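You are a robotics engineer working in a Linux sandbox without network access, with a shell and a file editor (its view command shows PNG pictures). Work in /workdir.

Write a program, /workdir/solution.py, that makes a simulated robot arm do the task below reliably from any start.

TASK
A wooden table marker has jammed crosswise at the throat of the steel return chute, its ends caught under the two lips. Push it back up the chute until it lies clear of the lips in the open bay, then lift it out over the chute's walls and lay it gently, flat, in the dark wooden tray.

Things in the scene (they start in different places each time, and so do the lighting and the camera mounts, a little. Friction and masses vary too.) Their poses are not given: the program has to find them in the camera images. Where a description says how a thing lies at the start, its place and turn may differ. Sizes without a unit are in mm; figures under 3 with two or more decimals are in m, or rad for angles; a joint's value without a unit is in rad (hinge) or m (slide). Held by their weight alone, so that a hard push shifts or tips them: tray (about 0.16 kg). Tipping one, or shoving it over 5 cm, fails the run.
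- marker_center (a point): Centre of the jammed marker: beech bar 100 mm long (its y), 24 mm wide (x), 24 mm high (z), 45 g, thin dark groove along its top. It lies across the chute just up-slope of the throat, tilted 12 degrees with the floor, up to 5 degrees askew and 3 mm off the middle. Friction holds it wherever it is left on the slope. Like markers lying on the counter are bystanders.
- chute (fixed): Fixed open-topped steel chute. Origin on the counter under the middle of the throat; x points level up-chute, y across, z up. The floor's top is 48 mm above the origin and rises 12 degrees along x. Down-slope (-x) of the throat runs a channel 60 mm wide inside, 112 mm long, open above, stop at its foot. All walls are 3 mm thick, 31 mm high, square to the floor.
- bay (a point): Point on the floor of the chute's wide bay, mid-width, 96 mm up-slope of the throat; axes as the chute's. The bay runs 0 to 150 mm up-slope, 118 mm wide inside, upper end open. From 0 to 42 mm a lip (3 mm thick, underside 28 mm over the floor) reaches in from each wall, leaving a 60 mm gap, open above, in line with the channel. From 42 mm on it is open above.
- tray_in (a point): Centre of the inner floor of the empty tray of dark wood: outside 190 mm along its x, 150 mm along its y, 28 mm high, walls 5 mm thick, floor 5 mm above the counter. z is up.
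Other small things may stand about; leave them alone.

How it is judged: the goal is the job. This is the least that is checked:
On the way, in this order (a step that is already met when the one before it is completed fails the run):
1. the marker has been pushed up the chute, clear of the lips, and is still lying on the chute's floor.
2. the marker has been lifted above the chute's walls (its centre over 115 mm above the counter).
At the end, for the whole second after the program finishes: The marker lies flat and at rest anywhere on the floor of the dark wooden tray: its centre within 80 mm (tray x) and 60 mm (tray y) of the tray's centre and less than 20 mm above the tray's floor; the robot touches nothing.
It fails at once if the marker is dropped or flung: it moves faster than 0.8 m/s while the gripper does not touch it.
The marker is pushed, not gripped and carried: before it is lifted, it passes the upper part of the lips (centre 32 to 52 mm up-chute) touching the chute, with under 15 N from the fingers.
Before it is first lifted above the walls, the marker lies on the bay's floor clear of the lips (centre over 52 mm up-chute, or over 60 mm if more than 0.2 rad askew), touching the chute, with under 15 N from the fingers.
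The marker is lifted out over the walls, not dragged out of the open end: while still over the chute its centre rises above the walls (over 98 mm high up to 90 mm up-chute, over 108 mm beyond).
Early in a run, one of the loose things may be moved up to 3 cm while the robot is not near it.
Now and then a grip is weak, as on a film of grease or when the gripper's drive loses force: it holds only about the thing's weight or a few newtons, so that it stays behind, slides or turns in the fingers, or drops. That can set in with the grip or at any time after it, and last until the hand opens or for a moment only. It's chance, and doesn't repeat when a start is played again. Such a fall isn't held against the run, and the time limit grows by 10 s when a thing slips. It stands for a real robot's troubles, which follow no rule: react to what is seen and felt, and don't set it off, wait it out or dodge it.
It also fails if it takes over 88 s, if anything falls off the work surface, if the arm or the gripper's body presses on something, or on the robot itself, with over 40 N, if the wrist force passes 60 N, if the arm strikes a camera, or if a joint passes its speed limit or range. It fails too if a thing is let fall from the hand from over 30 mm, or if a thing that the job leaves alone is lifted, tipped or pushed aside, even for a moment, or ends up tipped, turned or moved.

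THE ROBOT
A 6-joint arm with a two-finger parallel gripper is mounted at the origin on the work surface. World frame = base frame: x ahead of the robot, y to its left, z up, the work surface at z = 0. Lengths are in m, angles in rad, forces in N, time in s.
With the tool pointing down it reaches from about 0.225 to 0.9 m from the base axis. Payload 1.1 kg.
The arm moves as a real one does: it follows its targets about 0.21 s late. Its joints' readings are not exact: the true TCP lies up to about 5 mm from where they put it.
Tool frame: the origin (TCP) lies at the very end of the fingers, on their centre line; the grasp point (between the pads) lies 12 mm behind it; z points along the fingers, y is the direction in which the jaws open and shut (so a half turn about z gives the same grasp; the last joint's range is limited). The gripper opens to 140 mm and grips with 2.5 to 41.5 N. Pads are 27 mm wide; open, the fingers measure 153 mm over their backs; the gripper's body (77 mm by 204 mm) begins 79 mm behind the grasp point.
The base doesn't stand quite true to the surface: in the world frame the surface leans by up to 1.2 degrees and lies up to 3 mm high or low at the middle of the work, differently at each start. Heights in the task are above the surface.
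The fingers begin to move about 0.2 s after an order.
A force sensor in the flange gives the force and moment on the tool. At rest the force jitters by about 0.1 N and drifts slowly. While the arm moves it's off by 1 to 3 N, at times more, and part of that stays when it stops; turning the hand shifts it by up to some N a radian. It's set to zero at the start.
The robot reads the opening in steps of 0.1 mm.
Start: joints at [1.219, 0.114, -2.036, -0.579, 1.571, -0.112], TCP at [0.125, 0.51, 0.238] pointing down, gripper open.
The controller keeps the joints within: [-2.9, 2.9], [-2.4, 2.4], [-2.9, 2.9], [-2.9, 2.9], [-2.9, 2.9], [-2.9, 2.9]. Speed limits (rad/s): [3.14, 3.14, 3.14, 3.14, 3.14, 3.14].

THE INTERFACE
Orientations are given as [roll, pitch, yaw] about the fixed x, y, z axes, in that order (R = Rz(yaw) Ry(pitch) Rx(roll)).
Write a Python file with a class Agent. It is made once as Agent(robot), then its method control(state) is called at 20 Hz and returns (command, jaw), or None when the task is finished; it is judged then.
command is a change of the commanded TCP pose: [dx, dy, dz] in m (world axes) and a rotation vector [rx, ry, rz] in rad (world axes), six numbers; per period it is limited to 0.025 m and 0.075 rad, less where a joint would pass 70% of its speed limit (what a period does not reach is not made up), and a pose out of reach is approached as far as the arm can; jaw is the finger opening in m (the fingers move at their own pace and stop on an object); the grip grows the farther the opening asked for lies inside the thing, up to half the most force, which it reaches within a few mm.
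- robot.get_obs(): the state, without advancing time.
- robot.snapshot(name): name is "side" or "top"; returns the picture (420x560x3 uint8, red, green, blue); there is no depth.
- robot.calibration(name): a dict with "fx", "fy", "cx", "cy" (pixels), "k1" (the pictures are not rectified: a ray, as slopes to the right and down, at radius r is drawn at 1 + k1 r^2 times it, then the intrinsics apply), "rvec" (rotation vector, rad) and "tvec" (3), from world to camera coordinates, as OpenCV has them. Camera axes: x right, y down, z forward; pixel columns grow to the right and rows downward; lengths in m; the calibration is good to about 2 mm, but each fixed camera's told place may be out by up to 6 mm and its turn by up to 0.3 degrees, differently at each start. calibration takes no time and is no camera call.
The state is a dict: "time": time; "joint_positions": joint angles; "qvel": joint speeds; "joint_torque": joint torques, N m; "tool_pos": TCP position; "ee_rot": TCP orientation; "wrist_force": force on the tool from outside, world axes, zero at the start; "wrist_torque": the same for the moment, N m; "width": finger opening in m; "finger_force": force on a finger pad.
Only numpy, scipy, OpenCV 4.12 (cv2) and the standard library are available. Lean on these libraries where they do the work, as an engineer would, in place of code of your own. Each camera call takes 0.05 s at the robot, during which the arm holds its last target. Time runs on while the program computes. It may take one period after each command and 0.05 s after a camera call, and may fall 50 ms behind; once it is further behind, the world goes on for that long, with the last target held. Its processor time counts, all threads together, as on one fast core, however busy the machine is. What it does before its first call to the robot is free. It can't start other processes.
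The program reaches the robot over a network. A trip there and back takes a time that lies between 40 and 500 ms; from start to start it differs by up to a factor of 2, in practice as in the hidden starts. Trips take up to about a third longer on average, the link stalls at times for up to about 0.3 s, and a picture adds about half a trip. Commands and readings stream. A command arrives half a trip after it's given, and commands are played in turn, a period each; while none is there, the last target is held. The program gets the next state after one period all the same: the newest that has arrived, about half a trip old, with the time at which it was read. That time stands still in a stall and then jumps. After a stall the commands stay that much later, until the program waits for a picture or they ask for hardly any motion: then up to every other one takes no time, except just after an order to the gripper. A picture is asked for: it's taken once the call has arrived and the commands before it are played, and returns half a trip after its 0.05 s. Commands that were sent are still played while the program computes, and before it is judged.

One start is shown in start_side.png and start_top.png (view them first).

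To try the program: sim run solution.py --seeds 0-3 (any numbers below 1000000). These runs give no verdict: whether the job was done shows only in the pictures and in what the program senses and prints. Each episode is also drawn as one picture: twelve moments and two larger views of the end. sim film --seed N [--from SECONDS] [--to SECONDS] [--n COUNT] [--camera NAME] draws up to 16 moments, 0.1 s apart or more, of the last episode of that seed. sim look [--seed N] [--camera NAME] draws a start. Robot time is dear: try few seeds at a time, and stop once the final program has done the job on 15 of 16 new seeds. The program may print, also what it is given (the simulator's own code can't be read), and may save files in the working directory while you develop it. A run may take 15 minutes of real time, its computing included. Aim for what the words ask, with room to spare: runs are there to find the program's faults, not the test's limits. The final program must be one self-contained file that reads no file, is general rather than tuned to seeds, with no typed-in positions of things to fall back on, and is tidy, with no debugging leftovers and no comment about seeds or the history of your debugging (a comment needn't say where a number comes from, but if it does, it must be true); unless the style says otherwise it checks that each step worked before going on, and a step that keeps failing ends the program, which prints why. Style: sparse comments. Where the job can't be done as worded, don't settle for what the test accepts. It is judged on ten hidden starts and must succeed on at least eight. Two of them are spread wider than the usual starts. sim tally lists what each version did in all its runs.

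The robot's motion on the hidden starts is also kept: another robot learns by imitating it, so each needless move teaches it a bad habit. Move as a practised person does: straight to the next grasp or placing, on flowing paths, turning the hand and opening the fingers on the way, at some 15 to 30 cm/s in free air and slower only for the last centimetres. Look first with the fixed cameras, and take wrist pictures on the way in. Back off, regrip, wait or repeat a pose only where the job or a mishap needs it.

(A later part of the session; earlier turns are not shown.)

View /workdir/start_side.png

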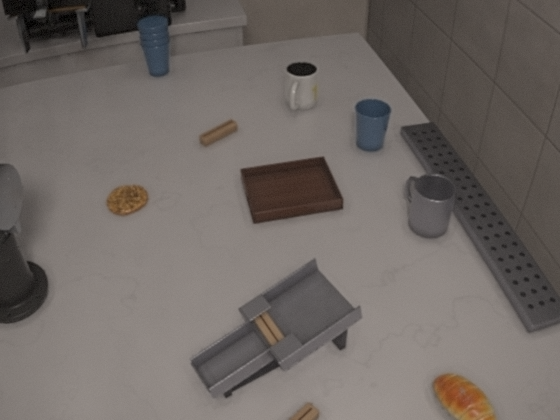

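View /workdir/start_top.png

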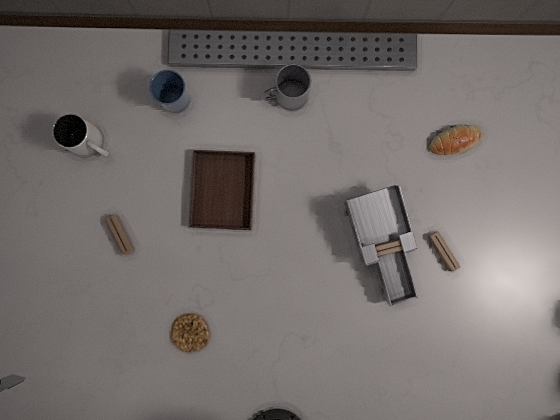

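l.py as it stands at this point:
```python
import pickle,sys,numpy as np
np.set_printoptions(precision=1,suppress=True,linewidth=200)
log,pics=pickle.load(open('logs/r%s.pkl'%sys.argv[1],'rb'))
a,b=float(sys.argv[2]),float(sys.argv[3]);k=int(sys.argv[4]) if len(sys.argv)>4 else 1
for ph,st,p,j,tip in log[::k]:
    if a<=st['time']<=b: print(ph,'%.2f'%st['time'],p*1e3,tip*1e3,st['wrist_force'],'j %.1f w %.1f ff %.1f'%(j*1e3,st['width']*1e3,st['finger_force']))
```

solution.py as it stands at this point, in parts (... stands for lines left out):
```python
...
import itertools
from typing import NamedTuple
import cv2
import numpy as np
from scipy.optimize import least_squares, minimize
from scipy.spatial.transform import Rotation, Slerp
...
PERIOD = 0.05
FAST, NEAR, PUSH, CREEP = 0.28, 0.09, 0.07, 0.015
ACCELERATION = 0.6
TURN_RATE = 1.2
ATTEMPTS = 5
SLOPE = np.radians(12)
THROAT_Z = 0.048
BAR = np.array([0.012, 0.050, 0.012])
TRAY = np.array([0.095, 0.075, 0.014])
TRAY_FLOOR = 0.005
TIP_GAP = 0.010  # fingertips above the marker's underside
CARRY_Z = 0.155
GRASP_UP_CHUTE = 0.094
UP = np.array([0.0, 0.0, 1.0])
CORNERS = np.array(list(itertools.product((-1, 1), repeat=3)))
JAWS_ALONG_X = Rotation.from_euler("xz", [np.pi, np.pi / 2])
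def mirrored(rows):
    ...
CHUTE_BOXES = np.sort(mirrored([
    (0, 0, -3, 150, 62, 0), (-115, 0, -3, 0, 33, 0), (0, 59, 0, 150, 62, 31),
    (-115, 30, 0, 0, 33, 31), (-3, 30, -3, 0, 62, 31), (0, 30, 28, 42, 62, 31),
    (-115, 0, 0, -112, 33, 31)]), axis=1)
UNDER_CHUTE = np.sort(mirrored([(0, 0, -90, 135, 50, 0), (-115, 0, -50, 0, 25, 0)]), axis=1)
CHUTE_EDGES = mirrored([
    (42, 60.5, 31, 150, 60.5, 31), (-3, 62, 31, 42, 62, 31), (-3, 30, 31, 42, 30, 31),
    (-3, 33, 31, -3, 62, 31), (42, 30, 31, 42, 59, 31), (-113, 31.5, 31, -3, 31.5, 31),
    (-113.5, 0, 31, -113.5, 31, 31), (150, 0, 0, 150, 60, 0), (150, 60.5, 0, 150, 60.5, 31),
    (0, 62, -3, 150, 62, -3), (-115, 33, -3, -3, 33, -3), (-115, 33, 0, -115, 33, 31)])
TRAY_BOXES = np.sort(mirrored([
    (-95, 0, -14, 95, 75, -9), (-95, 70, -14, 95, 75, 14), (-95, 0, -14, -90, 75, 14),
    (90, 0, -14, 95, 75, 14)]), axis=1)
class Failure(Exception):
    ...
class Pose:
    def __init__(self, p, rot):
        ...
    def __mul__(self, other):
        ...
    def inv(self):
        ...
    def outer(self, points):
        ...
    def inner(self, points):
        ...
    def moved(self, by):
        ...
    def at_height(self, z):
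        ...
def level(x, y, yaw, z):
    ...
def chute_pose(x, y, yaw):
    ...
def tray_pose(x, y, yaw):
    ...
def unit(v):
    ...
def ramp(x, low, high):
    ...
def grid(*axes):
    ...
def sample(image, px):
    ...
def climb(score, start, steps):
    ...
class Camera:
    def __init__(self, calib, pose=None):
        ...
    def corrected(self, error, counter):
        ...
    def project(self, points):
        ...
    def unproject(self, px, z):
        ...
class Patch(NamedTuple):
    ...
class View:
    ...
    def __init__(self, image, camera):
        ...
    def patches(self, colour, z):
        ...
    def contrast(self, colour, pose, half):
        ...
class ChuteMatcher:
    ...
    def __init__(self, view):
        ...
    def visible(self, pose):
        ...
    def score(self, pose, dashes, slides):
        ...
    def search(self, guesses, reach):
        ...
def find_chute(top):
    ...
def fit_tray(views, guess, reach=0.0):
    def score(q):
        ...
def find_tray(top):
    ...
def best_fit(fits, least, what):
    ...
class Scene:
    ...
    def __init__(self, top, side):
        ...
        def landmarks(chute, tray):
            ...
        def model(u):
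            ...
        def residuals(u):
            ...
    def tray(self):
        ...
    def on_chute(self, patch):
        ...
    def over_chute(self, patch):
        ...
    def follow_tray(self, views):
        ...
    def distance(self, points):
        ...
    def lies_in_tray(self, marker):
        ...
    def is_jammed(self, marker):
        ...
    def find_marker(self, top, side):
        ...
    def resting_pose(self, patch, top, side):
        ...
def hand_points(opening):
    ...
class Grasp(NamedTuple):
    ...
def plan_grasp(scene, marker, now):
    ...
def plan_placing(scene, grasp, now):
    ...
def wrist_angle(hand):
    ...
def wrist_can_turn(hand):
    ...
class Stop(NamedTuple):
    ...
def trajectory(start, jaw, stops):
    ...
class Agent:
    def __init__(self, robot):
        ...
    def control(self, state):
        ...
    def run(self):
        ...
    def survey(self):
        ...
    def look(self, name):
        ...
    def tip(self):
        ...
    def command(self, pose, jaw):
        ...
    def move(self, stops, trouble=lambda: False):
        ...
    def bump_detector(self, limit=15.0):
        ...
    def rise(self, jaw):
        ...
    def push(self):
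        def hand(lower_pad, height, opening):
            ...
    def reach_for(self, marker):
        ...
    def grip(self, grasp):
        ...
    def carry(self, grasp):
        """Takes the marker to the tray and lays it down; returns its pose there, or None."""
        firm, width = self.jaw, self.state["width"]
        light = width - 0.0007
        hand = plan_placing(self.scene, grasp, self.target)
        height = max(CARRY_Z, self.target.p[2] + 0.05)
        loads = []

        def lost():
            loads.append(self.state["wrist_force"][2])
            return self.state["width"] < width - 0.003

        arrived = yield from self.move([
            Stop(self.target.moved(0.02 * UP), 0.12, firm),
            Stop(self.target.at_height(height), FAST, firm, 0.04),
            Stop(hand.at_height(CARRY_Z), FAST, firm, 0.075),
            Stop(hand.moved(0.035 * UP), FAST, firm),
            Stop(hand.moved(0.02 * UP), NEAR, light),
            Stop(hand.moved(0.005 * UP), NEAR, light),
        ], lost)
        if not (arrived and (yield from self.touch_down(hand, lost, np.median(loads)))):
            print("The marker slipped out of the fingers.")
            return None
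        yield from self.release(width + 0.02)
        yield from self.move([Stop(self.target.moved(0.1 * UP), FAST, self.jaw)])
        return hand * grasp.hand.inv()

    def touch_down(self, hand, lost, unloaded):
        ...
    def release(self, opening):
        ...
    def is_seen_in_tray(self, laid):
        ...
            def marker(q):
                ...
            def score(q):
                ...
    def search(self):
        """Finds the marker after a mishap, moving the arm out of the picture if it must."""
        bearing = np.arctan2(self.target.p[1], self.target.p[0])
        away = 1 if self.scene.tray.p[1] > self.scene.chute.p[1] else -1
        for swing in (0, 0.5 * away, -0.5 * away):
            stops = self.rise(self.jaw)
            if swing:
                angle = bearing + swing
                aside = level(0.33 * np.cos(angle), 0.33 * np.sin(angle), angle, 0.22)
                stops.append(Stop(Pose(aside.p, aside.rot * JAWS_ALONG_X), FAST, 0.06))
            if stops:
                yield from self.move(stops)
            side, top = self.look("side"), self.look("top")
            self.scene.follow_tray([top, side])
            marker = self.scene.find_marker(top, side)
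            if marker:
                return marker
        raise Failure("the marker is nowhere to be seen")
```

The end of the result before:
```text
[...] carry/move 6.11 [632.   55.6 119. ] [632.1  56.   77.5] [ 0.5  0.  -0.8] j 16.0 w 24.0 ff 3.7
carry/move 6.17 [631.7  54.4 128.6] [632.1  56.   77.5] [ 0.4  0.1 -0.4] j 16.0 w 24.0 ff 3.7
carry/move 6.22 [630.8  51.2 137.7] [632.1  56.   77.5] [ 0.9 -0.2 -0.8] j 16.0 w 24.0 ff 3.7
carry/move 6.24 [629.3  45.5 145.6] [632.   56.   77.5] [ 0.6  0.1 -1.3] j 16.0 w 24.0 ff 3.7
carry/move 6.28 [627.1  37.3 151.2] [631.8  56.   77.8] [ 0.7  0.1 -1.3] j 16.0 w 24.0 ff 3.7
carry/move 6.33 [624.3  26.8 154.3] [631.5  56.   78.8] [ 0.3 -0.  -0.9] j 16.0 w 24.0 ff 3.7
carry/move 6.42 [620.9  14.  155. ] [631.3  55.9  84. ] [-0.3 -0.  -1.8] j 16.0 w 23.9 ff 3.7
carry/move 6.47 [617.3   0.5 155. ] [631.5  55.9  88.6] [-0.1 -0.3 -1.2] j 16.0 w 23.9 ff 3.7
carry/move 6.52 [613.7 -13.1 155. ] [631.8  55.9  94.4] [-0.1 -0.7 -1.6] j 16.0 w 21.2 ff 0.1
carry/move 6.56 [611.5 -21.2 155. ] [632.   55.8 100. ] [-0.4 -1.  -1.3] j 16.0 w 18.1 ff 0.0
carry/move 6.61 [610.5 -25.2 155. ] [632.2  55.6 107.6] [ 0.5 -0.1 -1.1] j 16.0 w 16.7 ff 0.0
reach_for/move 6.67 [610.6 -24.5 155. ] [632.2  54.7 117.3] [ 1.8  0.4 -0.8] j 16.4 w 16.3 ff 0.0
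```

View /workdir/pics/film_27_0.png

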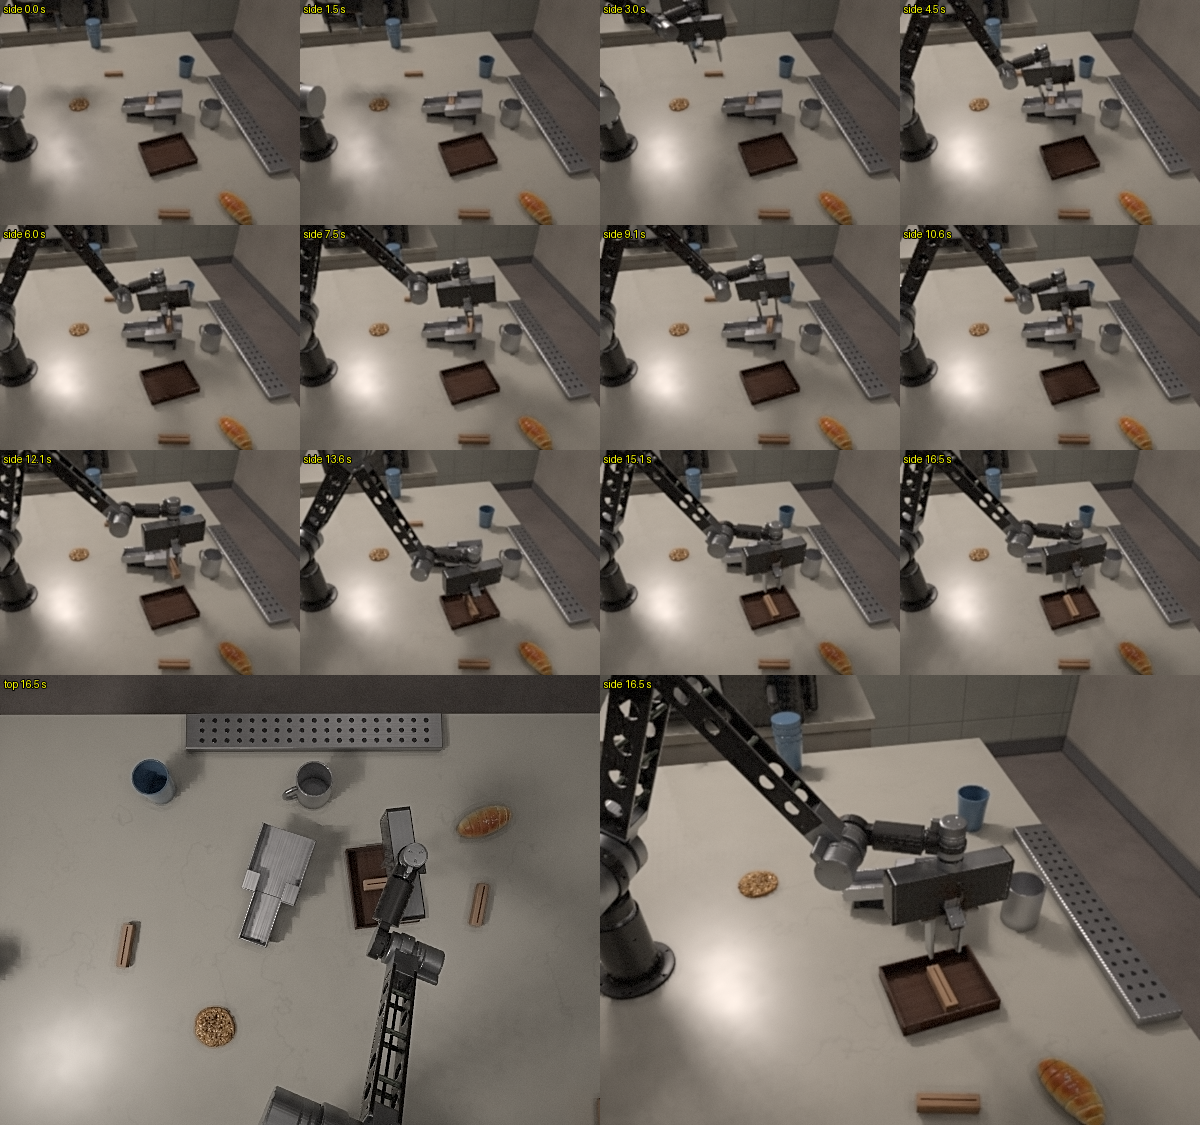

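```bash
cd /workdir; cp solution.py exp2.py; cat >> exp2.py <<'E'

class Agent(Agent):
    def grip(s,g):
        for j in (26,23.8,23.5,23,22.5,22,21,20,16,20,22,23,23.5,23.8,23.9,24,24.1,24.3,23.5):
            for _ in range(18): yield s.command(s.target,j/1e3)
            print(j,s.state['width']*1e3,s.state['finger_force'])
        raise Failure('experiment over')
E
sim run exp2.py --seeds 4
```

```text
seed 4: ran (23.76 s, 0.05 s of it while the program computed)
  peaks (forces smoothed over 0.04 s; joint_speed as a share of its limit): {'wrist_N': 0.91, 'joint_speed': 0.18}
  printed:
    26 27.072000000000003 0.1249537244439125
    23.8 24.048 8.009887039661407
    23.5 23.904 17.074686884880066
    23 23.904 20.717186629772186
    22.5 23.904 20.71729838848114
    22 23.904 20.717340409755707
    21 23.904 20.717099905014038
    20 23.904 20.717203617095947
    16 23.904 20.71714013814926
    20 23.904 20.717201828956604
    22 23.904 20.717370808124542
    23 23.904 20.717603266239166
    23.5 23.904 17.075148224830627
    23.8 24.048 8.009336292743683
    23.9 24.048 5.2652279287576675
    24 24.048 2.7793462201952934
    24.1 24.192 0.7752506900578737
    24.3 24.336 0.003528862216626294
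    23.5 23.904 16.789985597133636
    Stopped: experiment over.
seed 4 drawn, picture: /workdir/pics/film_28_4.png
1 run
```

```bash
cd /workdir; python3 - <<'E'
s=open('solution.py').read()
s=s.replace('''        firm, width = self.jaw, self.state["width"]
        light = width - 0.0007
''','''        # Asking for just the measured width leaves a grip of a few newtons.
        firm, light = self.jaw, self.state["width"]
''')
s=s.replace('''            return self.state["width"] < width - 0.003
''','''            return self.state["width"] < light - 0.003
''')
s=s.replace('''        yield from self.release(width + 0.02)
''','''        yield from self.release(grasp.span + 0.02)
''')
s=s.replace('''            stops = self.rise(self.jaw)
            if swing:''','''            stops = self.rise(max(self.jaw, 0.036))
            if swing:''')
open('solution.py','w').write(s)
E
cat > stage.py <<'E'

_pp=plan_placing
_n=[0]
def plan_placing(scene,grasp,now):
    _n[0]+=1
    if _n[0]>1: return _pp(scene,grasp,now)
    T,C=scene.tray,scene.chute
    sg=np.sign(T.inner(C.p)[1])
    k=KINDS[int(round(C.p[0]*1e3+T.p[0]*1e3))%len(KINDS)] if KINDS else None
    print('STAGE',k)
    if k=='rim_in': m=T*level(0,sg*.05,0.2,.014+.012+.009)
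    if k=='rim_out': m=T*level(0.02,sg*.095,-0.3,.014+.012+.009)
    if k=='counter': m=T*level(-.15,0,0.7,-.014+.012+.003)
    if k=='beside': m=T*level(-.112,0,0,-.014+.012+.003)
    if k=='wall': m=C*level(.1,.035,0.2,.031+.012+.009)
    if k=='lips': m=C*level(.02,.0,0.1,.031+.012+.009)
    return m*grasp.hand
E
st(){ (cat solution.py devtail.py stage.py; echo "KINDS=['$1']") > dev_$1.py; sim run dev_$1.py --seeds $2 | cut -c1-170; }
st rim_in 5; st wall 6; st beside 7; st rim_out 9
```

```text
seed 5: ran (50.97 s, 1.23 s of it while the program computed)
  peaks (forces smoothed over 0.04 s; joint_speed as a share of its limit): {'wrist_N': 1.37, 'joint_speed': 0.59}
  printed:
    id 436189811 chute [ 430.8 -202.2   48. ] tray [504.4  88.3 166.7] dz [-2.5, 1.8]
      0.00 push/move tip [125.  512.5 231.1] F [0. 0. 0.] w 139.7 ff 0.0
      5.89 grip tip [ 483.3 -210.2   70.9] F [-2.4  0.  -0. ] w 77.6 ff 0.3
    STAGE rim_in
      6.76 carry/move tip [ 519.4 -216.    78. ] F [-1.4 -0.6 -0.9] w 23.9 ff 20.7 TRAY MOVED [-25.2  10.7  -0. ]
      12.08 carry/touch_down tip [469.5  45.7 112.4] F [ 3.4 -5.6 -0.5] w 23.9 ff 20.7
      15.05 carry/release tip [467.9  51.   41.8] F [ 2.6 -6.6  0.3] w 24.0 ff 3.4
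      15.26 carry/move tip [467.9  51.   41.3] F [ 2.3 -6.6  0.1] w 24.0 ff 3.4
      16.12 search/search/move tip [466.6  51.3  61.5] F [ 3.7 -7.4 -0.4] w 44.1 ff 0.0
      found [470.5  55.3  32. ] axis [ -3.1 -92.   39. ] in chute frame [ -5.8 260.4 -15.1] tray frame [-1.7 44.5 18. ]
      22.06 reach_for/move tip [223.5 -83.7 215.9] F [-2.7 -4.9 -0.7] w 57.5 ff 0.0
      26.07 grip tip [ 163.6 -315.2   95.9] F [-3.9  0.  -1.1] w 63.9 ff 0.0
    The fingers have no firm hold of the marker.
      28.19 grip/release tip [ 163.1 -324.    75.6] F [-3.5  0.6 -1.7] w 16.0 ff 0.0
      28.32 search/search/move tip [ 163.1 -324.    75.6] F [-3.3  0.4 -1.8] w 16.0 ff 0.0
      found [470.5  55.3  32. ] axis [ -3.1 -92.   39. ] in chute frame [ -5.8 260.4 -15.1] tray frame [-1.7 44.5 18. ]
      29.32 reach_for/move tip [ 163.1 -324.5  119.4] F [-3.7  0.4 -2.7] w 63.9 ff 0.0
      32.33 grip tip [ 163.5 -314.8   95.7] F [-2.9  0.5 -1.7] w 63.9 ff 0.0
    The fingers have no firm hold of the marker.
      34.44 grip/release tip [ 163.1 -324.    75.1] F [-2.9  0.2 -2. ] w 16.0 ff 0.0
      34.66 search/search/move tip [ 163.1 -324.    75.1] F [-2.7  0.3 -2.1] w 16.0 ff 0.0
      found [470.5  55.3  32. ] axis [ -3.1 -92.   39. ] in chute frame [ -5.8 260.4 -15.1] tray frame [-1.7 44.5 18. ]
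      35.61 reach_for/move tip [ 163.2 -325.   123.9] F [-3.8 -0.1 -2.6] w 63.9 ff 0.0
      38.46 grip tip [ 163.7 -313.1  102.7] F [-2.9 -0.6 -1.9] w 63.9 ff 0.0
    The fingers have no firm hold of the marker.
      40.73 grip/release tip [ 163.1 -324.1   74.5] F [-3.5  0.3 -1.4] w 16.0 ff 0.0
      40.94 search/search/move tip [ 163.1 -324.1   74.5] F [-3.5  0.2 -1.2] w 16.0 ff 0.0
      found [470.5  55.2  32. ] axis [ -3.1 -92.   39. ] in chute frame [ -5.8 260.4 -15.1] tray frame [-1.7 44.5 18. ]
      41.89 reach_for/move tip [ 163.2 -325.   121.5] F [-3.   0.3 -2.4] w 63.9 ff 0.0
      44.92 grip tip [ 163.6 -315.    94.6] F [-3.7  0.6 -1.6] w 63.9 ff 0.0
    The fingers have no firm hold of the marker.
      47.06 grip/release tip [ 163.1 -324.2   74. ] F [-3.6  0.  -1.8] w 16.0 ff 0.0
      47.26 search/search/move tip [ 163.1 -324.2   74. ] F [-3.6  0.  -1.6] w 16.0 ff 0.0
      found [470.5  55.3  32. ] axis [ -3.1 -92.   39. ] in chute frame [ -5.8 260.4 -15.1] tray frame [-1.7 44.5 18. ]
    Stopped: the marker is not in the tray after 5 attempts.
      48.22  tip [ 163.2 -324.9  121.2] F [-3.2  0.2 -2.1] w 63.9 ff 0.0
seed 5 drawn, picture: /workdir/pics/film_29_5.png
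1 run
seed 6: ran (24.59 s, 0.35 s of it while the program computed)
  peaks (forces smoothed over 0.04 s; joint_speed as a share of its limit): {'wrist_N': 2.71, 'joint_speed': 0.3}
  printed:
    id 614028413 chute [543.  251.2  48. ] tray [ 656.2 -172.6  175.4] dz [1.0, 0.3]
      0.00 push/move tip [124.4 509.6 236.2] F [0. 0. 0.] w 139.7 ff 0.0
      4.67 grip tip [596.8 248.1  71. ] F [-1.9 -0.1  1.1] w 77.0 ff 0.3
    STAGE wall
      5.53 carry/move tip [632.6 245.2  78. ] F [-1.5  0.6  0.3] w 23.9 ff 20.7 TRAY MOVED [24.1 -2.9  0.1]
      6.85 carry/touch_down tip [634.4 273.4 154.1] F [-1.4  0.8  1. ] w 23.9 ff 13.6
      9.60 carry/release tip [633.  280.3 112.2] F [-1.2  0.1 -0. ] w 24.0 ff 3.2
      9.78 carry/move tip [633.  280.3 112. ] F [-1.2  0.4  0. ] w 24.0 ff 3.2
      found [632.6 268.2  95.8] axis [ 15.9 -92.3 -34.9] in chute frame [96.1 23.6 28.4] tray frame [  82.5 -438.6   81.8]
      10.59 reach_for/move tip [632.7 280.2 142.2] F [-2.  -0.7 -0.4] w 44.1 ff 0.0
      14.59 grip tip [629.4 260.  116.9] F [-2.1  0.9  2.8] w 63.9 ff 0.0
      15.63 carry/move tip [633.2 269.6  94.9] F [-2.1  0.4  2.9] w 24.2 ff 20.6
      18.64 carry/touch_down tip [ 680.9 -173.8   73. ] F [-1.  -0.1 -0.4] w 24.2 ff 20.5
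      21.63 carry/release tip [ 680.6 -174.9    9.6] F [-2.5  0.2  2.4] w 24.2 ff 1.2
      21.83 carry/move tip [ 680.6 -174.9    9.4] F [-2.4  0.2  2.7] w 24.2 ff 1.3
    The marker lies in the tray.
      22.67  tip [ 679.6 -174.5   43.9] F [-1.5  1.  -1.6] w 44.1 ff 0.0
seed 6 drawn, picture: /workdir/pics/film_30_6.png
1 run
seed 7: stopped at 10.70 s: the force at the wrist passed 60 N (10.7 s, 0.07 s of it while the program computed)
  peaks (forces smoothed over 0.04 s; joint_speed as a share of its limit): {'wrist_N': 62.84, 'joint_speed': 0.31}
  printed:
    id 610514553 chute [ 561.6 -192.7   48. ] tray [413.8 259.    9.4] dz [-2.3, 2.9]
      0.00 push/move tip [123.6 511.6 231.2] F [0. 0. 0.] w 139.7 ff 0.0
      5.89 grip tip [ 617.7 -202.9   71.6] F [-1.5  0.7  0.9] w 75.3 ff 0.3
    STAGE beside
      6.72 carry/move tip [ 649.8 -209.1   78. ] F [-1.4  0.6  1.9] w 23.9 ff 20.7 TRAY MOVED [-13.8  -7.8  -0.1]
      10.19 carry/touch_down tip [292.7 234.1  67.2] F [-1.5  0.8 -1.1] w 23.9 ff 20.7
seed 7 drawn, picture: /workdir/pics/film_31_7.png
1 run
seed 9: ran (17.35 s, 0.11 s of it while the program computed)
  peaks (forces smoothed over 0.04 s; joint_speed as a share of its limit): {'wrist_N': 6.24, 'joint_speed': 0.36}
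  printed:
    id 647258928 chute [455.4  -3.5  48. ] tray [475.  196.6  11.8] dz [0.2, -0.5]
      0.00 push/move tip [124.4 508.4 239.2] F [0. 0. 0.] w 139.7 ff 0.0
      5.02 grip tip [517.6   9.   72.7] F [-1.   0.9  0.1] w 71.9 ff 0.1
    STAGE rim_out
      5.72 carry/move tip [543.6  14.   78. ] F [-0.3  0.9 -0.2] w 23.9 ff 20.7 TRAY MOVED [19.3  8.9 -0.4]
      7.51 carry/touch_down tip [536.  115.5  97.1] F [-1.4  0.9  4.9] w 23.9 ff 20.8
      7.93 carry/release tip [533.8 117.1  57.7] F [-1.6  0.3  5.4] w 24.0 ff 4.0
      8.12 carry/move tip [533.9 117.1  52.9] F [-2.5 -0.3  5.5] w 24.0 ff 3.9
      8.95 search/search/move tip [532.2 116.8  82.8] F [-0.4  0.9 -1.9] w 44.1 ff 0.0
    Stopped: the marker is nowhere to be seen.
      14.98  tip [302.3 -24.2 220.2] F [ 0.9  1.1 -0.5] w 60.0 ff 0.0
seed 9 drawn, picture: /workdir/pics/film_32_9.png
1 run
```

View /workdir/pics/film_29_5.png

View /workdir/pics/film_31_7.png

View /workdir/pics/film_32_9.png

```bash
cd /workdir; python3 l.py 614028413 18.6 22 3; python3 - <<'E'
import pickle,numpy as np
np.set_printoptions(precision=2,suppress=True,linewidth=200)
log,p=pickle.load(open('logs/r436189811.pkl','rb'))
for ph,st,t,j,tip in log[:400:8]: print(ph,'%.1f'%st['time'],st['joint_positions'],t,tip)
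E
```

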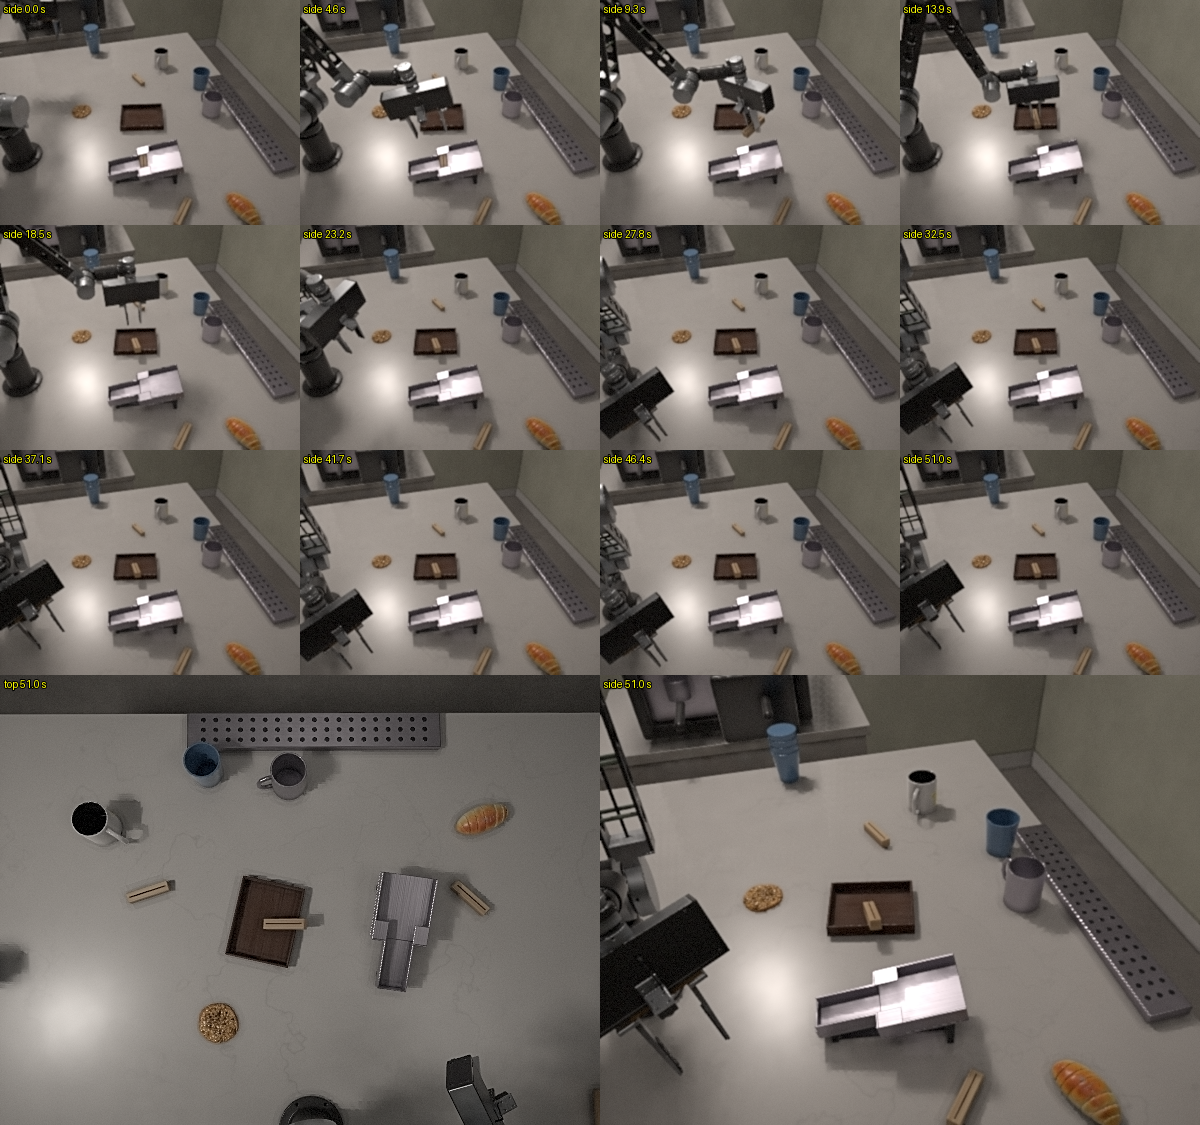

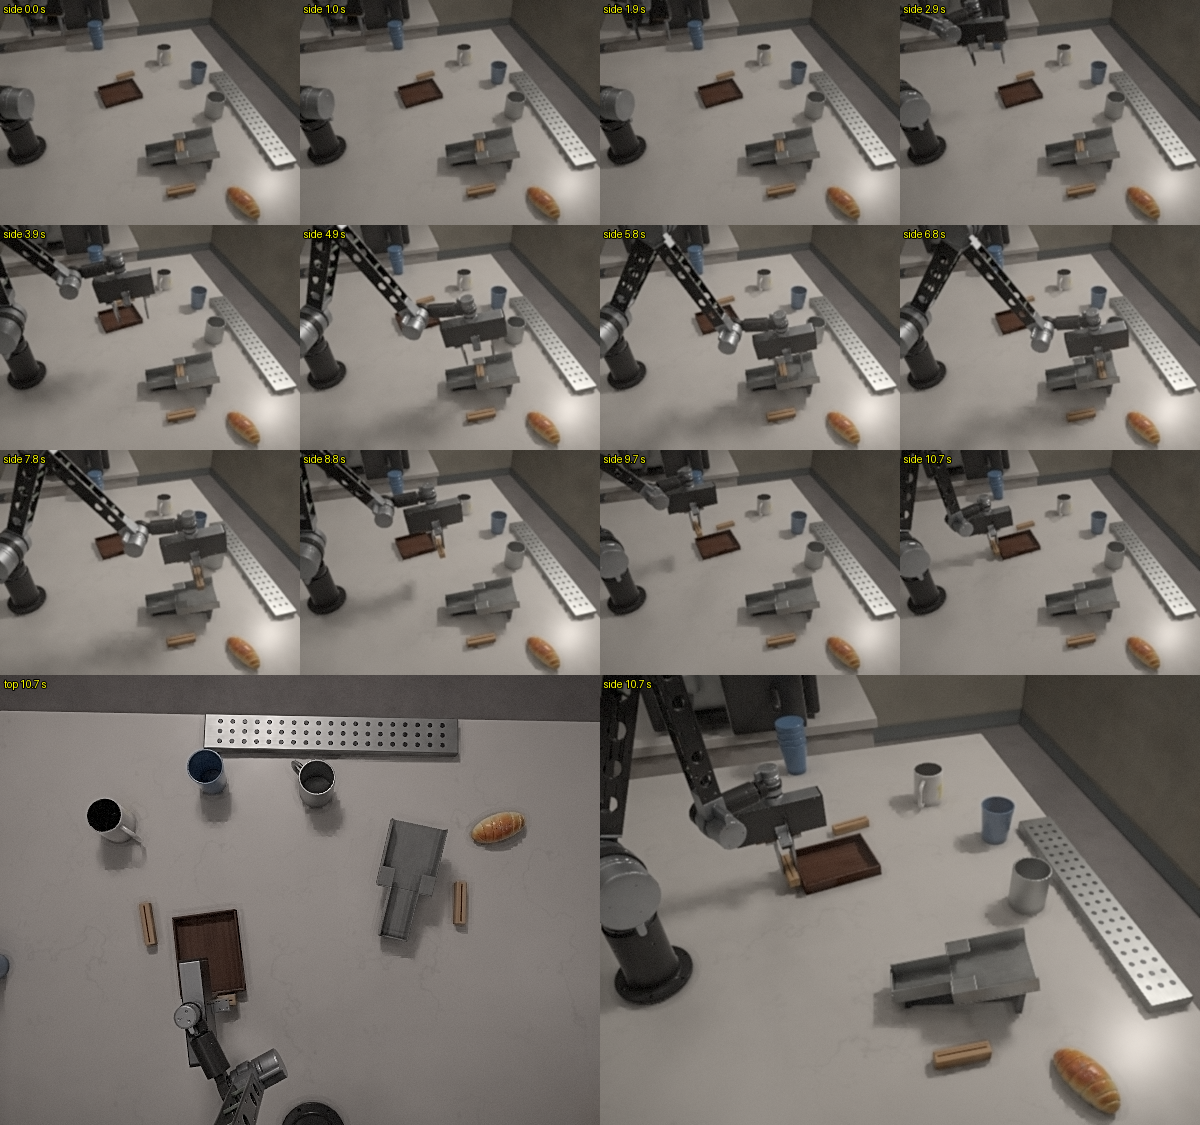

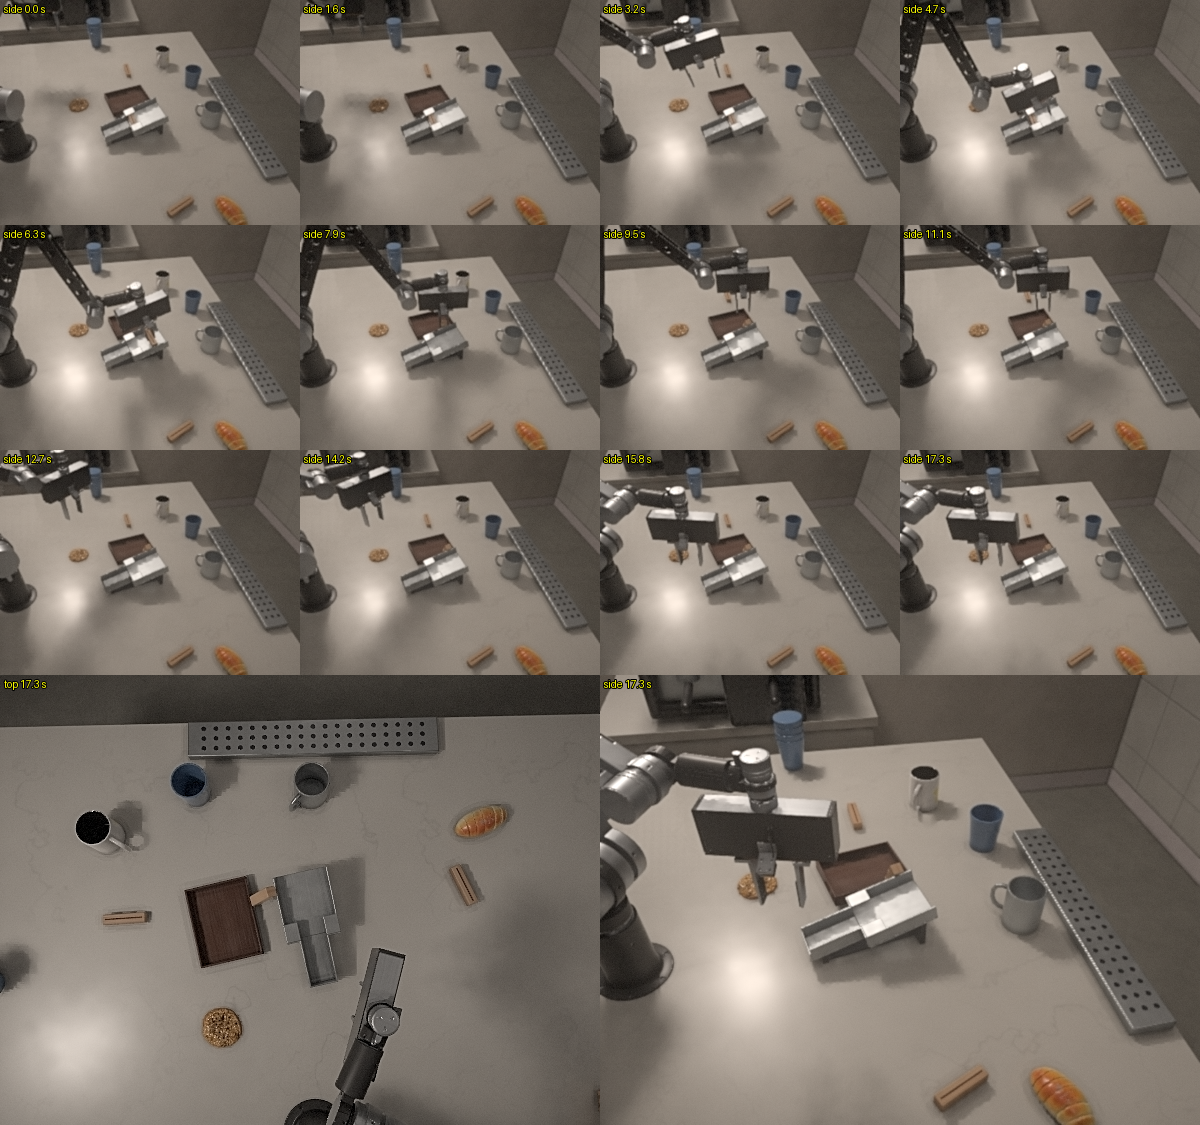

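```text
carry/touch_down 18.69 [ 680.3 -175.5   18.5] [ 680.7 -174.2   64.9] [-0.4  0.1 -0. ] j 24.2 w 24.2 ff 20.5
carry/touch_down 18.82 [ 680.3 -175.5   16.2] [ 680.8 -174.6   48.8] [-1.2  0.7 -0.6] j 24.2 w 24.2 ff 20.5
carry/touch_down 18.94 [ 680.3 -175.5   14. ] [ 681.1 -174.8   38. ] [-1.8  0.8  0.5] j 24.2 w 24.2 ff 15.5
carry/touch_down 19.10 [ 680.3 -175.5   12. ] [ 680.6 -174.6   26.1] [-1.   0.3 -0.3] j 24.2 w 24.3 ff 7.0
carry/touch_down 19.27 [ 680.3 -175.5   12. ] [ 680.9 -174.7   21.2] [-0.8  0.3 -0.1] j 24.2 w 24.3 ff 6.9
carry/touch_down 19.38 [ 680.3 -175.5   12. ] [ 680.9 -174.8   19.3] [-0.6  0.3  0. ] j 24.2 w 24.3 ff 6.9
carry/touch_down 19.59 [ 680.3 -175.5   12. ] [ 680.7 -174.9   15.6] [-0.8 -0.   0.2] j 24.2 w 24.3 ff 6.9
carry/touch_down 19.73 [ 680.3 -175.5   11.7] [ 680.6 -174.9   13.7] [-0.9  0.2  0.2] j 24.2 w 24.3 ff 6.9
carry/touch_down 19.86 [ 680.3 -175.5   11. ] [ 680.6 -174.9   13. ] [-0.8  0.2  0.4] j 24.2 w 24.3 ff 6.9
carry/touch_down 20.03 [ 680.3 -175.5   10.9] [ 680.6 -174.9   12.9] [-0.7  0.2  0.8] j 24.2 w 24.3 ff 6.9
carry/touch_down 20.15 [ 680.3 -175.5   10.7] [ 680.6 -174.9   12.7] [-0.9  0.7  0.7] j 24.2 w 24.3 ff 6.9
carry/touch_down 20.31 [ 680.3 -175.5   10.2] [ 680.6 -174.9   12.2] [-1.6  0.2  1.6] j 24.2 w 24.3 ff 6.7
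carry/touch_down 20.48 [ 680.3 -175.5   10.2] [ 680.7 -174.9   12.2] [-2.1  0.7  2.7] j 24.2 w 24.3 ff 5.9
carry/touch_down 20.59 [ 680.3 -175.5   10. ] [ 680.8 -174.9   12. ] [-1.2  0.5  2.7] j 24.2 w 24.3 ff 4.4
carry/touch_down 20.77 [ 680.3 -175.5    9.7] [ 680.8 -175.    11.7] [-0.4 -0.   1.5] j 24.2 w 24.2 ff 1.4
carry/touch_down 20.92 [ 680.3 -175.5    8.8] [ 680.5 -174.8   10.8] [-0.9  0.1  0.9] j 24.2 w 24.2 ff 0.2
carry/touch_down 21.07 [ 680.3 -175.5    8.7] [ 680.5 -174.8   10.7] [-1.1  0.1  0.6] j 24.2 w 24.2 ff 0.4
carry/touch_down 21.23 [ 680.3 -175.5    8.6] [ 680.5 -174.9   10.6] [-2.1  0.3  1.8] j 24.2 w 24.2 ff 0.8
carry/touch_down 21.38 [ 680.3 -175.5    8.5] [ 680.6 -174.9   10.1] [-2.   0.2  2.3] j 24.2 w 24.2 ff 1.0
carry/touch_down 21.51 [ 680.3 -175.5    8.5] [ 680.6 -174.9    9.7] [-2.4  0.3  2.5] j 24.2 w 24.2 ff 1.1
carry/release 21.68 [ 680.3 -175.5    8.5] [ 680.6 -174.9    9.5] [-2.4  0.5  2.6] j 44.0 w 24.2 ff 1.2
carry/move 21.83 [ 680.3 -175.5    9.3] [ 680.6 -174.9    9.4] [-2.4  0.2  2.7] j 44.0 w 24.2 ff 1.3
carry/move 21.95 [ 680.3 -175.5   20.5] [ 680.6 -174.9    9.3] [-2.5  0.3  2.7] j 44.0 w 24.2 ff 1.3
push/move 0.0 [ 1.22  0.11 -2.04 -0.58  1.57 -0.11] [0.13 0.51 0.23] [0.13 0.51 0.23]
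push/move 1.5 [ 1.22  0.11 -2.04 -0.58  1.57 -0.11] [0.15 0.46 0.23] [0.13 0.51 0.23]
push/move 1.9 [ 1.18  0.07 -2.09 -0.59  1.57 -0.15] [0.19 0.35 0.22] [0.14 0.49 0.23]
push/move 2.3 [ 1.07 -0.05 -2.23 -0.62  1.56 -0.27] [0.24 0.25 0.21] [0.17 0.42 0.23]
push/move 2.7 [ 0.84 -0.22 -2.41 -0.64  1.54 -0.51] [0.28 0.15 0.2 ] [0.21 0.31 0.22]
push/move 3.0 [ 0.62 -0.33 -2.52 -0.67  1.53 -0.74] [0.33 0.05 0.2 ] [0.25 0.24 0.21]
push/move 3.5 [ 0.23 -0.39 -2.62 -0.77  1.53 -1.15] [ 0.37 -0.06  0.19] [0.3  0.12 0.2 ]
push/move 3.9 [-0.11 -0.31 -2.64 -0.92  1.57 -1.5 ] [ 0.42 -0.16  0.18] [0.34 0.03 0.19]
push/move 4.3 [-0.42 -0.1  -2.56 -1.07  1.63 -1.82] [ 0.45 -0.2   0.12] [ 0.39 -0.09  0.19]
push/move 4.7 [-0.57  0.11 -2.44 -1.17  1.67 -1.97] [ 0.46 -0.21  0.08] [ 0.43 -0.17  0.17]
push/move 5.1 [-0.6   0.36 -2.41 -1.38  1.67 -1.99] [ 0.48 -0.21  0.07] [ 0.45 -0.2   0.1 ]
push/move 5.5 [-0.59  0.47 -2.39 -1.47  1.67 -1.99] [ 0.5  -0.21  0.07] [ 0.46 -0.21  0.07]
grip 5.9 [-0.57  0.5  -2.33 -1.45  1.67 -1.96] [ 0.52 -0.22  0.08] [ 0.48 -0.21  0.07]
carry/move 6.9 [-0.54  0.52 -2.23 -1.37  1.66 -1.94] [ 0.52 -0.22  0.09] [ 0.52 -0.22  0.08]
carry/move 7.3 [-0.54  0.52 -2.23 -1.36  1.66 -1.94] [ 0.52 -0.21  0.14] [ 0.52 -0.22  0.08]
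carry/move 7.7 [-0.54  0.42 -2.22 -1.26  1.66 -1.94] [ 0.51 -0.19  0.15] [ 0.52 -0.22  0.11]
carry/move 8.1 [-0.52  0.33 -2.22 -1.17  1.66 -1.9 ] [ 0.51 -0.16  0.15] [ 0.52 -0.2   0.15]
carry/move 8.5 [-0.48  0.29 -2.24 -1.16  1.64 -1.74] [ 0.5  -0.13  0.15] [ 0.51 -0.18  0.15]
carry/move 8.9 [-0.42  0.27 -2.28 -1.17  1.59 -1.38] [ 0.5  -0.11  0.15] [ 0.51 -0.15  0.15]
carry/move 9.3 [-0.36  0.25 -2.29 -1.15  1.55 -0.98] [ 0.49 -0.08  0.15] [ 0.5  -0.13  0.16]
carry/move 9.7 [-0.29  0.22 -2.29 -1.09  1.51 -0.45] [ 0.49 -0.05  0.15] [ 0.5  -0.1   0.15]
carry/move 10.1 [-0.23  0.2  -2.28 -1.    1.5   0.08] [ 0.48 -0.02  0.15] [ 0.49 -0.07  0.15]
carry/move 10.5 [-0.18  0.18 -2.27 -0.92  1.51  0.6 ] [0.48 0.   0.15] [ 0.48 -0.04  0.15]
carry/move 10.9 [-0.14  0.17 -2.27 -0.88  1.54  1.03] [0.47 0.02 0.14] [ 0.48 -0.01  0.15]
carry/move 11.3 [-0.1   0.17 -2.28 -0.88  1.57  1.34] [0.47 0.04 0.12] [0.48 0.01 0.15]
carry/move 11.7 [-0.07  0.19 -2.29 -0.91  1.58  1.51] [0.47 0.05 0.07] [0.47 0.03 0.14]
carry/touch_down 12.1 [-0.03  0.27 -2.33 -1.04  1.58  1.57] [0.47 0.05 0.05] [0.47 0.05 0.11]
carry/touch_down 12.5 [-0.02  0.39 -2.36 -1.18  1.58  1.58] [0.47 0.05 0.04] [0.47 0.05 0.06]
carry/touch_down 12.9 [-0.02  0.43 -2.36 -1.23  1.58  1.58] [0.47 0.05 0.04] [0.47 0.05 0.05]
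carry/touch_down 13.3 [-0.02  0.45 -2.36 -1.24  1.58  1.58] [0.47 0.05 0.04] [0.47 0.05 0.05]
carry/touch_down 13.7 [-0.02  0.45 -2.36 -1.25  1.58  1.58] [0.47 0.05 0.04] [0.47 0.05 0.04]
carry/touch_down 14.1 [-0.02  0.45 -2.36 -1.25  1.58  1.58] [0.47 0.05 0.04] [0.47 0.05 0.04]
carry/touch_down 14.5 [-0.02  0.46 -2.37 -1.25  1.58  1.58] [0.47 0.05 0.04] [0.47 0.05 0.04]
carry/touch_down 14.9 [-0.02  0.46 -2.37 -1.26  1.58  1.58] [0.47 0.05 0.04] [0.47 0.05 0.04]
carry/move 15.3 [-0.02  0.46 -2.37 -1.26  1.58  1.58] [0.47 0.05 0.04] [0.47 0.05 0.04]
carry/move 15.7 [-0.02  0.46 -2.37 -1.26  1.58  1.58] [0.47 0.05 0.11] [0.47 0.05 0.04]
search/search/move 16.1 [-0.02  0.4  -2.36 -1.18  1.58  1.58] [0.47 0.05 0.14] [0.47 0.05 0.06]
search/search/move 18.8 [-0.03  0.15 -2.28 -0.86  1.58  1.58] [0.47 0.05 0.16] [0.47 0.05 0.16]
search/search/move 19.2 [-0.03  0.15 -2.28 -0.86  1.58  1.58] [0.44 0.07 0.16] [0.47 0.05 0.16]
search/search/move 19.6 [-0.01  0.11 -2.31 -0.85  1.58  1.63] [0.42 0.09 0.17] [0.46 0.06 0.16]
search/search/move 20.0 [ 0.03  0.05 -2.35 -0.83  1.58  1.88] [0.39 0.1  0.18] [0.43 0.08 0.17]
search/search/move 20.4 [ 0.07 -0.02 -2.39 -0.8   1.58  2.27] [0.36 0.12 0.19] [0.41 0.09 0.18]
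search/search/move 20.8 [ 0.12 -0.09 -2.42 -0.76  1.58  2.75] [0.34 0.14 0.2 ] [0.38 0.11 0.18]
search/search/move 21.2 [-0.14 -0.24 -2.5  -0.69  1.65  2.89] [0.31 0.16 0.21] [0.35 0.03 0.2 ]
search/search/move 21.6 [-0.49 -0.45 -2.58 -0.55  1.71  2.89] [0.29 0.18 0.21] [ 0.29 -0.05  0.21]
search/search/move 22.0 [-0.77 -0.7  -2.63 -0.35  1.75  2.89] [0.27 0.19 0.22] [ 0.23 -0.08  0.21]
reach_for/move 23.9 [-0.96 -0.98 -2.64 -0.08  1.76  2.89] [0.31 0.16 0.21] [ 0.18 -0.07  0.22]
reach_for/move 24.3 [-0.96 -0.91 -2.65 -0.17  1.76  2.89] [0.4  0.11 0.18] [ 0.19 -0.09  0.22]
reach_for/move 24.7 [-1.13 -0.74 -2.75 -0.57  1.77  2.89] [0.47 0.07 0.14] [ 0.19 -0.16  0.2 ]
reach_for/move 25.1 [-1.39 -0.42 -2.89 -1.22  1.82  2.89] [0.47 0.07 0.07] [ 0.16 -0.25  0.19]
```

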